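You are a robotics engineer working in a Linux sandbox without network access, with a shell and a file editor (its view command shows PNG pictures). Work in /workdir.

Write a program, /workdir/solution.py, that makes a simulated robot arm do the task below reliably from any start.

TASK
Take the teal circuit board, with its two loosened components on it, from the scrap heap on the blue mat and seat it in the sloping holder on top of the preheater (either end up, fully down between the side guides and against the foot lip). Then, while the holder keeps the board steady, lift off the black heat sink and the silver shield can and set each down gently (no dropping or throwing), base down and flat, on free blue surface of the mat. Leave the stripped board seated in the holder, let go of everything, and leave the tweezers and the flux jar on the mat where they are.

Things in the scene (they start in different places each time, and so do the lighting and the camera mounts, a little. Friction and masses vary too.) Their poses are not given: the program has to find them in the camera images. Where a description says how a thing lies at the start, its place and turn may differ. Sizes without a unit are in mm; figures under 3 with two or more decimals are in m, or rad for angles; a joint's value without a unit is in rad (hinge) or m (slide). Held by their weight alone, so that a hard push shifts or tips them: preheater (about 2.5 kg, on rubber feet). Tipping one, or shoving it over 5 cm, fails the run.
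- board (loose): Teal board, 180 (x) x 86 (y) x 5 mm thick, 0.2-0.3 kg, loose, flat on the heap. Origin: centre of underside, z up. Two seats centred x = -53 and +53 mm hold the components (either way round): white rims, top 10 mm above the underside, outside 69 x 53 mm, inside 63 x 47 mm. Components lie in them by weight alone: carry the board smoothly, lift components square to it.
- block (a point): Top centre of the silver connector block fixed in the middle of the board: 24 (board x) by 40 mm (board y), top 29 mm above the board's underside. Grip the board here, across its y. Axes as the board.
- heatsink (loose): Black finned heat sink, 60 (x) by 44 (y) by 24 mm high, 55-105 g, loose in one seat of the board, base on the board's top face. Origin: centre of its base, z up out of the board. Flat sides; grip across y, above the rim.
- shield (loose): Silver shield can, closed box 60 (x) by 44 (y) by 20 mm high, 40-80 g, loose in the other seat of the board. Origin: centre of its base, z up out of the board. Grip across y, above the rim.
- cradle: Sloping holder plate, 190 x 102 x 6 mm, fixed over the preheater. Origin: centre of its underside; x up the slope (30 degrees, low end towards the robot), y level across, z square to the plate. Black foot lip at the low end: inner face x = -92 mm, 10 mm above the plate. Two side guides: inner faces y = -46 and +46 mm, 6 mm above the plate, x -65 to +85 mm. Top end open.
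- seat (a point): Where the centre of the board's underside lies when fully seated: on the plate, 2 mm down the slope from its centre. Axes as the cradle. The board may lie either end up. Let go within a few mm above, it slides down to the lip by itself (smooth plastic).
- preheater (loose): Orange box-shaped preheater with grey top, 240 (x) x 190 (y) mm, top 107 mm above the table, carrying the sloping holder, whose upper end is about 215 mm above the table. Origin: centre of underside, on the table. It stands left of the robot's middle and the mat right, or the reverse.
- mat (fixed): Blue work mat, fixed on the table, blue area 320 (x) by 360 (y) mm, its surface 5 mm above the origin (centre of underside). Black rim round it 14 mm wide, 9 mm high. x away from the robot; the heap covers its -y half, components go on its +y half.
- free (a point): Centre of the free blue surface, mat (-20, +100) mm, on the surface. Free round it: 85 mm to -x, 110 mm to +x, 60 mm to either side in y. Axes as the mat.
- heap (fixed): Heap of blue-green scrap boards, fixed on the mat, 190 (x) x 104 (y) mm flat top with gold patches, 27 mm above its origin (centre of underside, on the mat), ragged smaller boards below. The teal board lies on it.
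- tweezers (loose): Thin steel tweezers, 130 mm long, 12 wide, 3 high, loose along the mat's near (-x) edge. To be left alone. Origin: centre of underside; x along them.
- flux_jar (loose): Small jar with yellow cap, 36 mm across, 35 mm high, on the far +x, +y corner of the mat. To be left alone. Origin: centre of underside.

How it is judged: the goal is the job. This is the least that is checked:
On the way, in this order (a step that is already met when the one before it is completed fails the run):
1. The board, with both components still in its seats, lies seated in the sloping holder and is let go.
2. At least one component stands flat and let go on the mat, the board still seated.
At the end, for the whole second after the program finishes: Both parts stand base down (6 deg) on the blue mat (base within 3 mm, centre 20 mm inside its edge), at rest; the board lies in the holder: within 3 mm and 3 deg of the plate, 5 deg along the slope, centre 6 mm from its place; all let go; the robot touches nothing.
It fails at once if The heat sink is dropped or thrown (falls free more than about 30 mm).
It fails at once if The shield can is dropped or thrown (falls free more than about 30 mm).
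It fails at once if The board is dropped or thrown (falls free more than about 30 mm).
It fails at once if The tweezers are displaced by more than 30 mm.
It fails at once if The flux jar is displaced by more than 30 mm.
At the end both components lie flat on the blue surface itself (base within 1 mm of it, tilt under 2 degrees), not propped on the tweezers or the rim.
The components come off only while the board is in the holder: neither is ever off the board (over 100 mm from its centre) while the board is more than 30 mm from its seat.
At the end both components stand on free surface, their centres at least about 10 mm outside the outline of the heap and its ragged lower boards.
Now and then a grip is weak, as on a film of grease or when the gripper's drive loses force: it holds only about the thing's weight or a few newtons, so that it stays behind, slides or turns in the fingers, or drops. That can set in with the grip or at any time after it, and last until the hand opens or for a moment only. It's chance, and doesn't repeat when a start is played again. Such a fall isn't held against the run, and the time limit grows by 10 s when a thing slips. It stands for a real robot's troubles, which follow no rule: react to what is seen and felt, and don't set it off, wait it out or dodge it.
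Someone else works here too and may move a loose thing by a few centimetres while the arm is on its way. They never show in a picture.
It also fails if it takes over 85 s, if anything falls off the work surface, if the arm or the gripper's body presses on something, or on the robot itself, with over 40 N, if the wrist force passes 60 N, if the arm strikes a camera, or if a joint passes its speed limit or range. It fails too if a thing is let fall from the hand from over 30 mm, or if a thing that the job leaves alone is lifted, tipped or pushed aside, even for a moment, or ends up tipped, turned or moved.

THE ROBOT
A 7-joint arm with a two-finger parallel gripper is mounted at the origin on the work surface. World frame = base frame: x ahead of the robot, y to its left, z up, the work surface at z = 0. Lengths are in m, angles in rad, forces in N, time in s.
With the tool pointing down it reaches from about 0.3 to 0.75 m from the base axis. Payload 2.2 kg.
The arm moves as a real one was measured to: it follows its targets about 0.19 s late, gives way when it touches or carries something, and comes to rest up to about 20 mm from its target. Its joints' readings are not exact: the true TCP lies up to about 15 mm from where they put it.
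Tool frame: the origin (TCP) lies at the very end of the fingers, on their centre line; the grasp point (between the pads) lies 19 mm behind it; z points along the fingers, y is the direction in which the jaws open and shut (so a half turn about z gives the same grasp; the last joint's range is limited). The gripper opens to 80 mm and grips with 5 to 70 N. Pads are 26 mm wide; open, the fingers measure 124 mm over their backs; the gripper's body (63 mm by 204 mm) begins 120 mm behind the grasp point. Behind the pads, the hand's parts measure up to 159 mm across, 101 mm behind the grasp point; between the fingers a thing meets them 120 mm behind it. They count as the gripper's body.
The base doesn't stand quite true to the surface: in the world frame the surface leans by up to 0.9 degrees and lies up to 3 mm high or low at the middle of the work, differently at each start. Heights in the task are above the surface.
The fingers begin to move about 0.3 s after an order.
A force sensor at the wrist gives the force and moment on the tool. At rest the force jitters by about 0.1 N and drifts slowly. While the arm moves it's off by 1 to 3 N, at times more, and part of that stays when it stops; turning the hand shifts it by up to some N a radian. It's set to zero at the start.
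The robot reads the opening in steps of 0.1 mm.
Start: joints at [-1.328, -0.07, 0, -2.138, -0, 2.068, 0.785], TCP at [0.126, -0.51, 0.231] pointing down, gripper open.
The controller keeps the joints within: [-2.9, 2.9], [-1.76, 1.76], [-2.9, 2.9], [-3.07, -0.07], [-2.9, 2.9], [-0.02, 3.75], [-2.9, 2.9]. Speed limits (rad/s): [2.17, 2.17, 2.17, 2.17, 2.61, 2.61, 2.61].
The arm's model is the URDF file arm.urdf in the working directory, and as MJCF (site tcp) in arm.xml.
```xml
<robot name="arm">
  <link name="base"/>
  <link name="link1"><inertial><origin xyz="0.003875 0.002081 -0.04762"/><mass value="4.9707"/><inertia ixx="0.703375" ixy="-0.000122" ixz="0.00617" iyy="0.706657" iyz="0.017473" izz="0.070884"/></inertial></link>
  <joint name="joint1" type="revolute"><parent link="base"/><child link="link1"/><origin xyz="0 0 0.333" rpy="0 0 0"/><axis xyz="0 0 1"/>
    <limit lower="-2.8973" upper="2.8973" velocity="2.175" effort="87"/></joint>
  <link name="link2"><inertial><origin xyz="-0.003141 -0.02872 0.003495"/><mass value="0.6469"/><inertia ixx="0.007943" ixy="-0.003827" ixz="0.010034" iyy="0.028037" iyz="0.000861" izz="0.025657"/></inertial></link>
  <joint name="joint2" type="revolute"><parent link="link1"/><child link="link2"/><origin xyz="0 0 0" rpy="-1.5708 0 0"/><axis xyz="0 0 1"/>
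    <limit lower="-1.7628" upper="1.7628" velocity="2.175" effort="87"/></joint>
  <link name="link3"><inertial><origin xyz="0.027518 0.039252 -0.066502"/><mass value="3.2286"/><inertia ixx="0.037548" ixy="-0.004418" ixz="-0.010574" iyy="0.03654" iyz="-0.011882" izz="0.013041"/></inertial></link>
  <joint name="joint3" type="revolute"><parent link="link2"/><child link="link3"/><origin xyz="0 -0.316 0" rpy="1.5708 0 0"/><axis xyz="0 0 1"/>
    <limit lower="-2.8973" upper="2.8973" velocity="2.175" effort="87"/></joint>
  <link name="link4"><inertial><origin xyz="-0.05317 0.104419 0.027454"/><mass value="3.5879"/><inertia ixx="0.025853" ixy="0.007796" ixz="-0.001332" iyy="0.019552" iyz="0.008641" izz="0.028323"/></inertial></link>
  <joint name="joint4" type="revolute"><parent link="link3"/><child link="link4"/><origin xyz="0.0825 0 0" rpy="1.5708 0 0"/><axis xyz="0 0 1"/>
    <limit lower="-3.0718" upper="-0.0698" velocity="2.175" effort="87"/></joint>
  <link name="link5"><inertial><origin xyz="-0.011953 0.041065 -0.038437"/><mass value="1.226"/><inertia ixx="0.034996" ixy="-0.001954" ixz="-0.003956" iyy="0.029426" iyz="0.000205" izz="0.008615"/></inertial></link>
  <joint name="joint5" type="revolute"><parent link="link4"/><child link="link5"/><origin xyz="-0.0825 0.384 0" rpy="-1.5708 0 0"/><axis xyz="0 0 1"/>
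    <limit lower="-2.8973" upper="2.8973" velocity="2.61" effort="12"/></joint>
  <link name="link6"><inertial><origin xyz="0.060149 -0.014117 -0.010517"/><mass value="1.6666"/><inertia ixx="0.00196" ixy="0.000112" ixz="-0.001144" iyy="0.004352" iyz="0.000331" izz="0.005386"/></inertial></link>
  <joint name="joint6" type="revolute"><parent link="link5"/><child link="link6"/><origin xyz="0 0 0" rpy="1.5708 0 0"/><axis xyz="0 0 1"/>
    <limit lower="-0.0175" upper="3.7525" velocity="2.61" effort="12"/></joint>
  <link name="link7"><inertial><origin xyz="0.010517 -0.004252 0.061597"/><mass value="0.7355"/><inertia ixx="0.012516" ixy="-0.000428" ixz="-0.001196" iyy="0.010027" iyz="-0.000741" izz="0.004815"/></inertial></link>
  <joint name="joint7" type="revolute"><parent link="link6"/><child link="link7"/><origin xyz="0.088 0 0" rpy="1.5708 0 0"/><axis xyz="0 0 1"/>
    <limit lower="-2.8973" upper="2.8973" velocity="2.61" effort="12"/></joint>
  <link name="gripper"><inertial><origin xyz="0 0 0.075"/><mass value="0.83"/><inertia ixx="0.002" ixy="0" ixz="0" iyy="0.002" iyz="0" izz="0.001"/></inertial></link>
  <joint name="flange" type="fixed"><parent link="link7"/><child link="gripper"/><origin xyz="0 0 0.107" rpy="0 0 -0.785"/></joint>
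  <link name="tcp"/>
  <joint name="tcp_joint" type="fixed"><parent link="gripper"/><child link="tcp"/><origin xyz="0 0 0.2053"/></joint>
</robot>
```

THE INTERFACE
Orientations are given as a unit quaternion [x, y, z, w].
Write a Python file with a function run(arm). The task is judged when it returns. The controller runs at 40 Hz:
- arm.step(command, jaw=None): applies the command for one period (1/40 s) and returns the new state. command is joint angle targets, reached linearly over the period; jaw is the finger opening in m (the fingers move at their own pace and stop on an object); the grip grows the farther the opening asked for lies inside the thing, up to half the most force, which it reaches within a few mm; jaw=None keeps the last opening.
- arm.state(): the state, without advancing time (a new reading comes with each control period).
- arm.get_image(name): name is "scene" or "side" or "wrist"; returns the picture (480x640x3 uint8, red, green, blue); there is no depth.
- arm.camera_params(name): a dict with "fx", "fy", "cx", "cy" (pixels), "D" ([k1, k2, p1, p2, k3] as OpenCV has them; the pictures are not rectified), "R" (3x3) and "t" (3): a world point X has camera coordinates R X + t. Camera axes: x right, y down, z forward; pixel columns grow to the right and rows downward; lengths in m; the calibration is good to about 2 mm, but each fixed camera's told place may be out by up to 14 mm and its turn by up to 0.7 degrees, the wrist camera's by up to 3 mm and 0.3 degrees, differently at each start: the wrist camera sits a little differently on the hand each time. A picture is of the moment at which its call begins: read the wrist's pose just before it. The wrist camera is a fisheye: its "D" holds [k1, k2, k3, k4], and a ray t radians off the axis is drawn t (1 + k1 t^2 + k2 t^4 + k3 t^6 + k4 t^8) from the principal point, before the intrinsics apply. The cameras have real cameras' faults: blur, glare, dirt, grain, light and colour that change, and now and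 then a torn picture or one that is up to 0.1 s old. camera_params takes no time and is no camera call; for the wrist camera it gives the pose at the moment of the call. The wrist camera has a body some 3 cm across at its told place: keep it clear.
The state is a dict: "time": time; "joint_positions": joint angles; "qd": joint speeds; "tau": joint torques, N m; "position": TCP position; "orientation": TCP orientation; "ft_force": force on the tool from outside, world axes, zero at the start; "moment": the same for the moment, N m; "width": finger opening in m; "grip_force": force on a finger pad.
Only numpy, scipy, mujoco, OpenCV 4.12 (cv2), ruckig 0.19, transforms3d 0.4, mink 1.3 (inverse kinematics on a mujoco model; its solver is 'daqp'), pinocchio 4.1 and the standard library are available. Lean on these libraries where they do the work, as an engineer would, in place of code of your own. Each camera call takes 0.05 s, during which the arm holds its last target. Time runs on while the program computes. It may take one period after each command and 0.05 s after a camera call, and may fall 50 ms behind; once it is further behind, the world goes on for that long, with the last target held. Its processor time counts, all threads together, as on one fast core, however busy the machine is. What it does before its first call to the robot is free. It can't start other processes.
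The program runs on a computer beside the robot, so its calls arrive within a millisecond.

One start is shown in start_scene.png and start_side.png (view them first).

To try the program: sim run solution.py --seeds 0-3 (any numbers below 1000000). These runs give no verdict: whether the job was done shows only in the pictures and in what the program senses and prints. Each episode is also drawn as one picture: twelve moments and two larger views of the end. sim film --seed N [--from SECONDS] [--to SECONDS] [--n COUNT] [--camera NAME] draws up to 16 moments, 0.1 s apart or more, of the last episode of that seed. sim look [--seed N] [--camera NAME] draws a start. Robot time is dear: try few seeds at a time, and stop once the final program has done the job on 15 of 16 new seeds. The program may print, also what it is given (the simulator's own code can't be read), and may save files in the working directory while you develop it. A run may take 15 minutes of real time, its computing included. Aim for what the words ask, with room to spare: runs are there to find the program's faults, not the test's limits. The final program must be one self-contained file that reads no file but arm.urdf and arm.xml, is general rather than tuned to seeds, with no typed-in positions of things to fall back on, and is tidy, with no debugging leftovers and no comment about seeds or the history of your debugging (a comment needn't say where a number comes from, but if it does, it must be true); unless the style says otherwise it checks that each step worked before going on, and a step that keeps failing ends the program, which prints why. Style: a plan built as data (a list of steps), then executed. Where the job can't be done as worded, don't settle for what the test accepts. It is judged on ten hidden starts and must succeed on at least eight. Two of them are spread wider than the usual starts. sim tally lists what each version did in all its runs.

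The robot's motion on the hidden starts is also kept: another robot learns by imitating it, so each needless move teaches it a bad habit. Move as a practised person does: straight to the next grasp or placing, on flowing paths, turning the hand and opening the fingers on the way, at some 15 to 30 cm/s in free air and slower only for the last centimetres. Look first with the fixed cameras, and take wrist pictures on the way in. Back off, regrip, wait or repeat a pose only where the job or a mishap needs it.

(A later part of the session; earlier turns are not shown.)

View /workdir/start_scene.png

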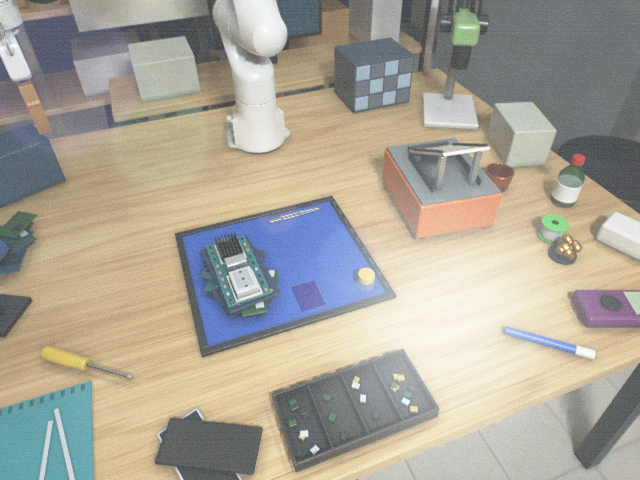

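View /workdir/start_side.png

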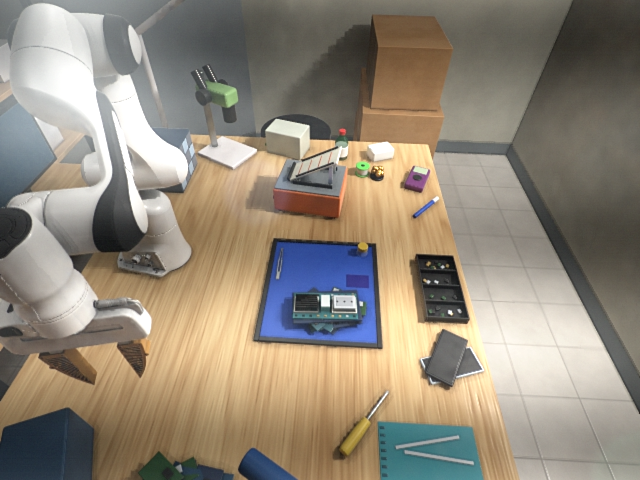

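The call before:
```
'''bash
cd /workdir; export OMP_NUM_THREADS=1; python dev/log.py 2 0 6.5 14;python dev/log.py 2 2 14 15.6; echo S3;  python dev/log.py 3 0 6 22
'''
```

```text
6.54    #17 board* [  0.4  -1.3 -10.8  -0.3  -0.1   0. ] sh 0.75 v 0.22 0ms
6.82    #18 holder [440.9 247.8 170.4  -9.1  -0.2  -0. ] sh 0.58 v 0.22 0ms
6.82    #18 holder [440.9 247.8 170.5  -9.1  -0.2  -0.1] sh 0.55 v 0.22 0ms
6.82    #18 holder [440.9 247.8 170.4  -9.1  -0.2  -0. ] sh 0.58 v 0.22 0ms
6.82    #18 board* [  0.5  -1.3 -10.8  -0.3  -0.1   0. ] sh 0.76 v 0.22 0ms
7.09    #19 holder [440.7 247.8 175.6  -8.7  -0.4  -0. ] sh 0.58 v 0.21 0ms
7.09    #19 holder [440.7 247.8 175.6  -8.7  -0.4  -0. ] sh 0.58 v 0.21 0ms
7.09    #19 holder [440.7 247.9 175.5  -8.7  -0.4  -0. ] sh 0.58 v 0.21 0ms
7.09    #19 board* [  0.6  -1.3 -10.8  -0.3  -0.1   0. ] sh 0.63 v 0.20 0ms
7.37 == until
7.37 == line
7.37    #20 holder [441.3 249.8 175.1  -8.4  -0.4  -0. ] sh 0.65 v 0.19 0ms
7.37    #20 board* [  0.5  -1.4 -10.8  -0.3  -0.1   0. ] sh 0.81 v 0.19 0ms
7.64    #21 holder [441.5 252.1 175.   -9.2  -0.4  -0. ] sh 0.79 v 0.15 0ms
7.64    #21 board* [  0.3  -1.4 -10.8  -0.3  -0.    0. ] sh 0.68 v 0.15 0ms
7.77 == until
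7.77 == line
7.92    #22 holder [442.1 251.9 174.9  -9.2  -0.4  -0. ] sh 0.93 v 0.10 0ms
7.92    #22 board* [  0.2  -1.4 -10.8  -0.2  -0.    0. ] sh 0.71 v 0.10 0ms
8.19 == touch
8.19    #23 holder [450.9 245.1 175.   -9.8  -0.4  -0. ] sh 0.25 v 0.03 0ms
8.19    #23 holder [458.7 242.8 175.   -9.4  -0.4  -0. ] sh 0.70 v 0.03 0ms
8.19    #23 holder [450.9 245.1 175.   -9.8  -0.4  -0. ] sh 0.25 v 0.02 0ms
8.22 == recover
8.22 == hold
8.62 == travel
8.69 == until
8.69 == line
8.69    #24 holder [458.9 242.7 175.   -9.4  -0.4  -0. ] sh 0.76 v 0.07 0ms
8.69    #24 board* [  0.3  -1.2 -10.8  -0.2  -0.1   0. ] sh 0.73 v 0.07 0ms
8.97    #25 holder [459.  242.5 175.   -9.2  -0.4  -0. ] sh 0.90 v 0.03 0ms
8.97    #25 board* [  0.4  -1.2 -10.8  -0.2  -0.1   0. ] sh 0.73 v 0.03 0ms
9.12 == until
9.12 == line
9.24    #26 holder [458.9 242.3 175.   -9.2  -0.4  -0. ] sh 0.80 v 0.09 0ms
9.24    #26 board* [  0.3  -1.2 -10.8  -0.2  -0.1   0. ] sh 0.85 v 0.09 0ms
9.39 == touch
9.52    #27 holder [458.5 242.2 174.9  -9.1  -0.4  -0.1] sh 0.82 v 0.05 0ms
9.79    #28 holder [458.3 242.  174.9  -9.1  -0.4  -0.1] sh 0.83 v 0.01 0ms
10.07    #29 holder [458.4 242.1 174.9  -9.1  -0.4  -0.1] sh 0.67 v 0.03 0ms
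10.34    #30 holder [458.7 242.1 174.9  -9.2  -0.4  -0.1] sh 0.59 v 0.03 0ms
10.34    #30 holder [459.1 242.1 174.9  -9.3  -0.4  -0.1] sh 0.60 v 0.03 0ms
10.34    #30 holder [458.7 242.1 174.9  -9.2  -0.4  -0.1] sh 0.59 v 0.02 0ms
10.42 == hold
10.42 == release
10.42 == until
10.79 == hold
10.79 == until
10.87 == until
10.94 == line
10.94    #31 board [460.3 244.6 171.5  -9.2 -30.9   0.1] sh 0.74 v 0.02 0ms
10.94    #31 holder [458.3 241.9 174.9  -9.   -0.4  -0.1] sh 0.73 v 0.02 0ms
11.22    #32 board [460.3 244.5 171.7  -9.2 -30.9   0.1] sh 0.82 v 0.02 0ms
11.29 == until
11.29 == line
11.49    #33 board [460.2 243.8 171.8  -9.2 -30.9   0.2] sh 0.74 v 0.12 0ms
11.59 == until
11.59 == line
12.12 == until
12.24 == hold
12.32    #34 board [460.9 243.4 171.5  -9.2 -30.9   0.1] sh 0.76 v 0.00 0ms
12.59 == travel
12.59    #35 board [460.9 243.4 171.3  -9.2 -31.    0.1] sh 0.73 v 0.02 0ms
13.19    #36 mat [ 530.1 -160.9    6.3   -3.9   -0.6   -0.1] sh 0.94 v 0.26 0ms
13.62    #37 mat [ 528.1 -163.     4.9   -3.7   -0.9   -0.1] sh 0.94 v 0.32 0ms
14.04    #38 mat [ 526.1 -163.9    3.    -3.7   -0.8   -0.3] sh 0.95 v 0.28 0ms
14.07 [561.4 -32.2 161.3  -4.6  -6.3   0. ] v28 lag[-0.5 -0.   0.3] e2 F[ 1.2 -0.5  0.3] w41.7 g35 
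14.12 == line
14.12 [563.7 -40.  150.9  -4.5  -5.4  -0. ] v26 lag[-0.7  0.9  0.1] e2 F[ 1.9 -0.4 -1.1] w41.7 g35 
14.17 [565.5 -46.2 140.2  -4.3  -4.4  -0.1] v25 lag[-1.   1.2 -0.8] e2 F[ 2.3 -0.1  1.7] w41.7 g35 
14.22 [566.7 -51.2 128.4  -4.2  -3.4  -0.1] v26 lag[-1.   1.  -1.5] e3 F[-0.7 -0.3 -0.7] w41.7 g35 
14.27 [567.1 -55.2 115.6  -4.   -2.5  -0.1] v27 lag[-0.5  0.7 -1.7] e3 F[-0.3  1.2 -0.8] w41.7 g35 
14.32 [567.4 -58.3 102.3  -3.9  -1.7  -0.1] v27 lag[ 0.   0.3 -1.4] e5 F[ 1.8  0.8 -1.7] w41.7 g35 
14.37 [567.6 -60.6  89.2  -3.8  -1.2  -0.1] v26 lag[ 0.3 -0.  -0.9] e5 F[ 1.8 -0.5 -1.8] w41.7 g35 
14.42 [567.8 -62.3  77.1  -3.8  -0.9  -0.1] v24 lag[ 0.3 -0.2 -0.2] e4 F[ 0.9 -0.2 -2.4] w41.7 g35 
14.47    #39 mat [ 526.3 -171.5   -4.5   -3.6   -0.6   -0.2] sh 0.86 v 0.24 0ms
14.52 [568.2 -64.3  58.2  -3.8  -0.8  -0.2] v16 lag[0.1 0.  1.3] e5 F[-0.4  0.2 -3.4] w41.7 g35 
14.54 == touch
14.57 [568.2 -64.7  51.7  -3.8  -0.7  -0.3] v12 lag[-0.   0.2  1.7] e5 F[-1.1  1.3 -0.7] w41.7 g35 
14.62 [568.5 -64.9  46.5  -3.8  -0.7  -0.3] v10 lag[-0.1  0.3  1.7] e5 F[-0.4  1.4 -0.7] w41.7 g35 
14.67 [568.7 -65.4  41.6  -3.8  -0.8  -0.3] v10 lag[-0.3  0.3  1.5] e5 F[0.5 1.8 0.2] w41.7 g35 
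14.72 [568.9 -66.2  36.7  -3.8  -0.8  -0.2] v10 lag[-0.5  0.2  1.2] e4 F[ 0.4  1.4 -0.7] w41.7 g35 
14.77 [568.9 -67.4  31.8  -3.7  -0.8  -0.2] v10 lag[-0.6  0.2  0.8] e4 F[-0.5  1.5 -0.6] w41.7 g35 
14.82 [568.8 -68.8  27.   -3.7  -0.8  -0.2] v10 lag[-0.6  0.2  0.4] e3 F[-0.6  0.6 -1.6] w41.7 g35 
14.87 [568.6 -70.1  22.8  -3.6  -0.8  -0.2] v9 lag[-0.5  0.2  0. ] e2 F[ 0.2  0.4 -1.7] w41.7 g35 
14.92 == recover
14.92 == hold
14.92 [568.5 -71.3  19.5  -3.6  -0.8  -0.2] v6 lag[-0.3  0.2 -0.2] e1 F[-7.8  4.4 25.3] w41.7 g35 
14.97 [569.3 -71.5  19.7  -3.5  -0.9  -0.1] v2 lag[-0.7 -0.1 -2.2] e4 F[-0.1  0.3  0.1] w41.7 g35 
15.02 [569.6 -71.6  19.6  -3.5  -0.9  -0.1] v0 lag[-1.3  0.1 -2.1] e3 F[-0.6  0.5  1. ] w41.7 g35 
15.07 [569.6 -71.7  19.6  -3.5  -0.9  -0.1] v0 lag[-1.4  0.1 -2.1] e3 F[-0.4  1.   1.3] w41.7 g35 
15.12 [569.6 -71.7  19.6  -3.5  -0.9  -0.1] v0 lag[-1.4  0.1 -2.1] e3 F[-0.3  0.9  1.5] w41.7 g35 
15.17 [569.6 -71.6  19.6  -3.5  -1.   -0.1] v0 lag[-1.4  0.1 -1.7] e2 F[-0.3  1.   0. ] w41.7 g35 
15.22 [569.5 -71.6  19.8  -3.5  -0.9  -0.1] v1 lag[-1.4  0.1 -1. ] e2 F[-0.   1.  -1.4] w41.7 g35 
15.27 [569.1 -71.5  20.2  -3.5  -0.9  -0.1] v1 lag[-1.2  0.1  0.5] e4 F[-0.5  0.7 -1.6] w41.7 g35 
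15.32 == travel
15.32 [568.6 -71.4  21.3  -3.5  -0.8  -0.1] v3 lag[-0.7 -0.   2.2] e7 F[-0.6  0.9 -0.9] w41.7 g35 
15.39 == line
15.39    #40 mat [ 525.9 -171.    -2.9   -3.5   -0.8   -0.2] sh 0.84 v 0.04 0ms
15.42 [567.8 -71.3  26.7  -3.5  -0.6  -0.1] v6 lag[-0.  -0.2  5. ] e12 F[ 0.5  0.4 -1.1] w41.7 g35 
15.47 [567.6 -71.2  30.7  -3.4  -0.6  -0.1] v8 lag[ 0.2 -0.3  5.7] e13 F[-0.6  0.5 -0.4] w41.7 g35 
15.52 [567.7 -71.1  35.   -3.4  -0.6  -0.1] v9 lag[ 0.1 -0.3  5.9] e12 F[-0.3  0.3 -0.9] w41.7 g35 
15.57 [567.5 -71.   39.2  -3.4  -0.6  -0.1] v8 lag[ 0.2 -0.4  5.6] e11 F[-0.4  1.   0.1] w41.7 g35 
S3
6.03    #12 board* [ -0.3  -1.  -10.6   0.3  -0.1   0. ] sh 0.62 v 0.21 0ms
6.30    #13 board* [ -0.2  -1.  -10.6   0.1  -0.1   0. ] sh 0.76 v 0.21 0ms
6.58    #14 board* [ -0.3  -0.7 -10.6  -0.1  -0.1   0. ] sh 0.77 v 0.21 0ms
6.85    #15 holder [ 600.8 -284.9  175.    -6.9   -1.1    0.2] sh 0.78 v 0.22 0ms
6.85    #15 board* [ -0.5  -0.9 -10.6   0.3  -0.1   0. ] sh 0.78 v 0.22 0ms
7.12    #16 holder [ 599.  -285.9  174.9   -7.    -1.2    0.2] sh 0.70 v 0.20 0ms
7.12    #16 board* [ -0.5  -0.7 -10.6   0.3  -0.1   0. ] sh 0.72 v 0.20 0ms
7.40    #17 holder [ 597.2 -285.3  175.8   -6.8   -1.4   -0. ] sh 0.86 v 0.18 0ms
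7.40    #17 board* [ -0.6  -0.7 -10.6   0.4  -0.1   0. ] sh 0.70 v 0.18 0ms
7.55 == until
7.55 == line
7.67    #18 holder [ 595.3 -285.8  175.5   -6.9   -1.3    0. ] sh 0.90 v 0.21 0ms
7.67    #18 board* [ -0.6  -0.9 -10.6   0.4  -0.1   0. ] sh 0.76 v 0.21 0ms
7.95    #19 holder [ 593.1 -285.5  175.4   -6.9   -1.3    0.1] sh 0.82 v 0.12 0ms
7.95    #19 board* [ -0.6  -0.8 -10.6   0.3  -0.1   0. ] sh 0.72 v 0.12 0ms
7.97 == until
7.97 == line
8.22    #20 holder [ 593.6 -285.7  175.4   -7.1   -1.3    0.1] sh 0.64 v 0.09 0ms
8.22    #20 board* [ -0.7  -0.7 -10.6   0.2  -0.1   0. ] sh 0.61 v 0.09 0ms
8.22    #20 board* [ -0.7  -0.7 -10.2   0.2  -1.1   0.1] sh 0.61 v 0.09 0ms
8.38 == touch
8.50    #21 holder [ 593.  -285.9  175.4   -6.6   -1.3    0.1] sh 0.75 v 0.02 0ms
8.78    #22 holder [ 593.3 -285.9  175.4   -6.5   -1.3    0. ] sh 0.69 v 0.01 0ms
9.05    #23 holder [ 593.1 -285.8  175.4   -6.6   -1.3    0. ] sh 0.60 v 0.03 0ms
9.05    #23 holder [ 593.1 -285.8  175.4   -6.6   -1.3    0. ] sh 0.60 v 0.03 0ms
9.05    #23 holder [ 593.1 -285.8  175.4   -6.6   -1.3    0. ] sh 0.60 v 0.03 0ms
9.32    #24 holder [ 593.  -285.9  175.3   -6.4   -1.3    0. ] sh 0.58 v 0.03 0ms
9.32    #24 holder [ 593.  -285.9  175.3   -6.4   -1.3    0. ] sh 0.58 v 0.03 0ms
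9.32    #24 holder [ 593.  -285.9  175.3   -6.4   -1.3    0. ] sh 0.58 v 0.01 0ms
9.35 == hold
9.35 == release
9.35 == until
9.72 == hold
9.72 == until
9.80 == until
9.88 == line
9.88    #25 board [ 594.6 -285.3  172.7   -6.1  -31.6   -0.3] sh 0.64 v 0.01 0ms
9.88    #25 holder [ 592.8 -286.2  175.3   -6.1   -1.3    0. ] sh 0.72 v 0.01 0ms
10.15    #26 board [ 594.6 -285.2  172.4   -6.2  -31.6   -0.3] sh 0.76 v 0.04 0ms
10.35 == until
10.35 == line
10.43    #27 board [ 595.  -284.6  172.1   -6.1  -31.6   -0.5] sh 0.75 v 0.12 0ms
10.70 == until
10.70 == line
10.70    #28 board [ 594.5 -283.7  172.1   -6.1  -31.4   -0.4] sh 0.76 v 0.08 0ms
11.22 == until
11.35 == hold
11.43    #29 board [ 594.4 -283.4  172.5   -6.2  -31.4   -0.4] sh 0.75 v 0.00 0ms
11.70 == travel
11.70    #30 board [ 594.4 -283.5  172.7   -6.2  -31.3   -0.4] sh 0.77 v 0.02 0ms
12.55    #31 mat [585.2 176.1  -0.5   3.   -0.3   0. ] sh 1.00 v 0.27 0ms
12.97    #32 mat [586.1 175.5   4.4   2.6  -0.7  -0.1] sh 0.89 v 0.32 0ms
13.40    #33 mat [588.5 176.8   7.2   2.5  -1.1   0.1] sh 0.84 v 0.29 0ms
13.82    #34 mat [591.8 179.1   6.7   2.4  -1.3   0.3] sh 0.88 v 0.28 0ms
13.85 == line
14.25    #35 mat [590.9 187.6  14.9   2.2  -1.4   0.3] sh 0.69 v 0.16 0ms
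14.32 == touch
15.12 == hold
15.12 == release
15.12 == until
15.50 == hold
15.50 == until
15.65    #36 heatsink [620.6 288.3  15.1   1.7  -1.4   0.3] sh 0.41 v 0.00 0ms
15.65    #36 heatsink [620.6 288.3  15.1   1.7  -1.4   0.3] sh 0.41 v 0.00 0ms
15.65    #36 heatsink [620.6 288.3  15.1   1.7  -1.4   0.3] sh 0.41 v 0.00 0ms
15.78 == until
15.93    #37 heatsink [620.1 289.1  15.1   1.2  -1.4   0.3] sh 0.39 v 0.04 0ms
15.93    #37 heatsink [622.7 286.8  15.1  -4.4  -1.3   0.4] sh 0.27 v 0.04 0ms
15.93    #37 heatsink [620.1 289.1  15.1   1.2  -1.4   0.3] sh 0.39 v 0.07 0ms
16.20    #38 heatsink [620.1 288.   15.1   1.7  -1.4   0.3] sh 0.21 v 0.08 0ms
16.20    #38 heatsink [620.1 288.   15.1   1.7  -1.4   0.3] sh 0.21 v 0.08 0ms
16.20    #38 heatsink [620.1 288.   15.1   1.7  -1.4   0.3] sh 0.21 v 0.06 0ms
16.48    #39 heatsink [621.7 288.1  15.1   1.6  -1.4   0.3] sh 0.51 v 0.00 0ms
16.48    #39 heatsink [621.7 288.1  15.1   1.6  -1.4   0.3] sh 0.51 v 0.00 0ms
16.48    #39 heatsink [621.7 288.1  15.1   1.6  -1.4   0.3] sh 0.51 v 0.00 0ms
16.50 == travel
18.27    #40 board [ 602.4 -283.7  175.1   -5.7  -31.4   -0.6] sh 0.46 v 0.27 0ms
18.27    #40 board [ 602.4 -283.7  175.2   -5.8  -31.4   -0.6] sh 0.42 v 0.27 0ms
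18.27    #40 board [ 602.4 -283.8  175.1   -5.8  -31.4   -0.6] sh 0.49 v 0.27 0ms
18.55    #41 board [ 602.6 -285.5  187.8   -6.8  -31.5    0. ] sh 0.37 v 0.27 0ms
18.55    #41 board [ 601.6 -304.   164.2   -0.7  -31.2   -3.3] sh 0.00 v 0.27 0ms
18.55    #41 board [ 602.5 -288.1  184.5   -1.   -31.3   -3.1] sh 0.67 v 0.32 0ms
18.82    #42 board [ 595.4 -281.1  181.4   -6.1  -31.5   -0.5] sh 0.27 v 0.30 0ms
18.82    #42 board [ 595.7 -281.1  180.6   -6.3  -31.5   -0.3] sh 0.24 v 0.30 0ms
18.82    #42 board [ 595.6 -281.   180.7   -6.3  -31.5   -0.3] sh 0.26 v 0.28 0ms
18.88 == until
18.88 == line
19.10    #43 board [ 595.7 -285.7  172.9   -6.5  -31.4   -0.3] sh 0.49 v 0.24 0ms
19.10    #43 board [ 595.7 -285.7  172.9   -6.4  -31.4   -0.3] sh 0.49 v 0.24 0ms
19.10    #43 board [ 595.7 -285.8  172.9   -6.5  -31.4   -0.2] sh 0.48 v 0.24 0ms
19.15 == recover
19.62 == hold
19.62 == until
20.02 == line
20.10    #44 board [ 594.6 -286.8  171.8   -6.3  -31.4   -0.5] sh 0.66 v 0.08 0ms
20.38    #45 board [ 594.7 -286.9  171.6   -6.3  -31.3   -0.5] sh 0.64 v 0.04 0ms
20.57 == until
20.57 == line
20.65    #46 board [ 594.6 -286.7  171.9   -6.3  -31.3   -0.5] sh 0.69 v 0.09 0ms
20.77 == until
20.77 == line
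21.30 == until
21.43 == hold
21.50    #47 board [ 594.4 -286.4  172.1   -6.1  -31.4   -0.7] sh 0.66 v 0.00 0ms
21.77 == travel
21.77    #48 board [ 594.4 -286.4  172.1   -6.3  -31.5   -0.6] sh 0.69 v 0.03 0ms
```

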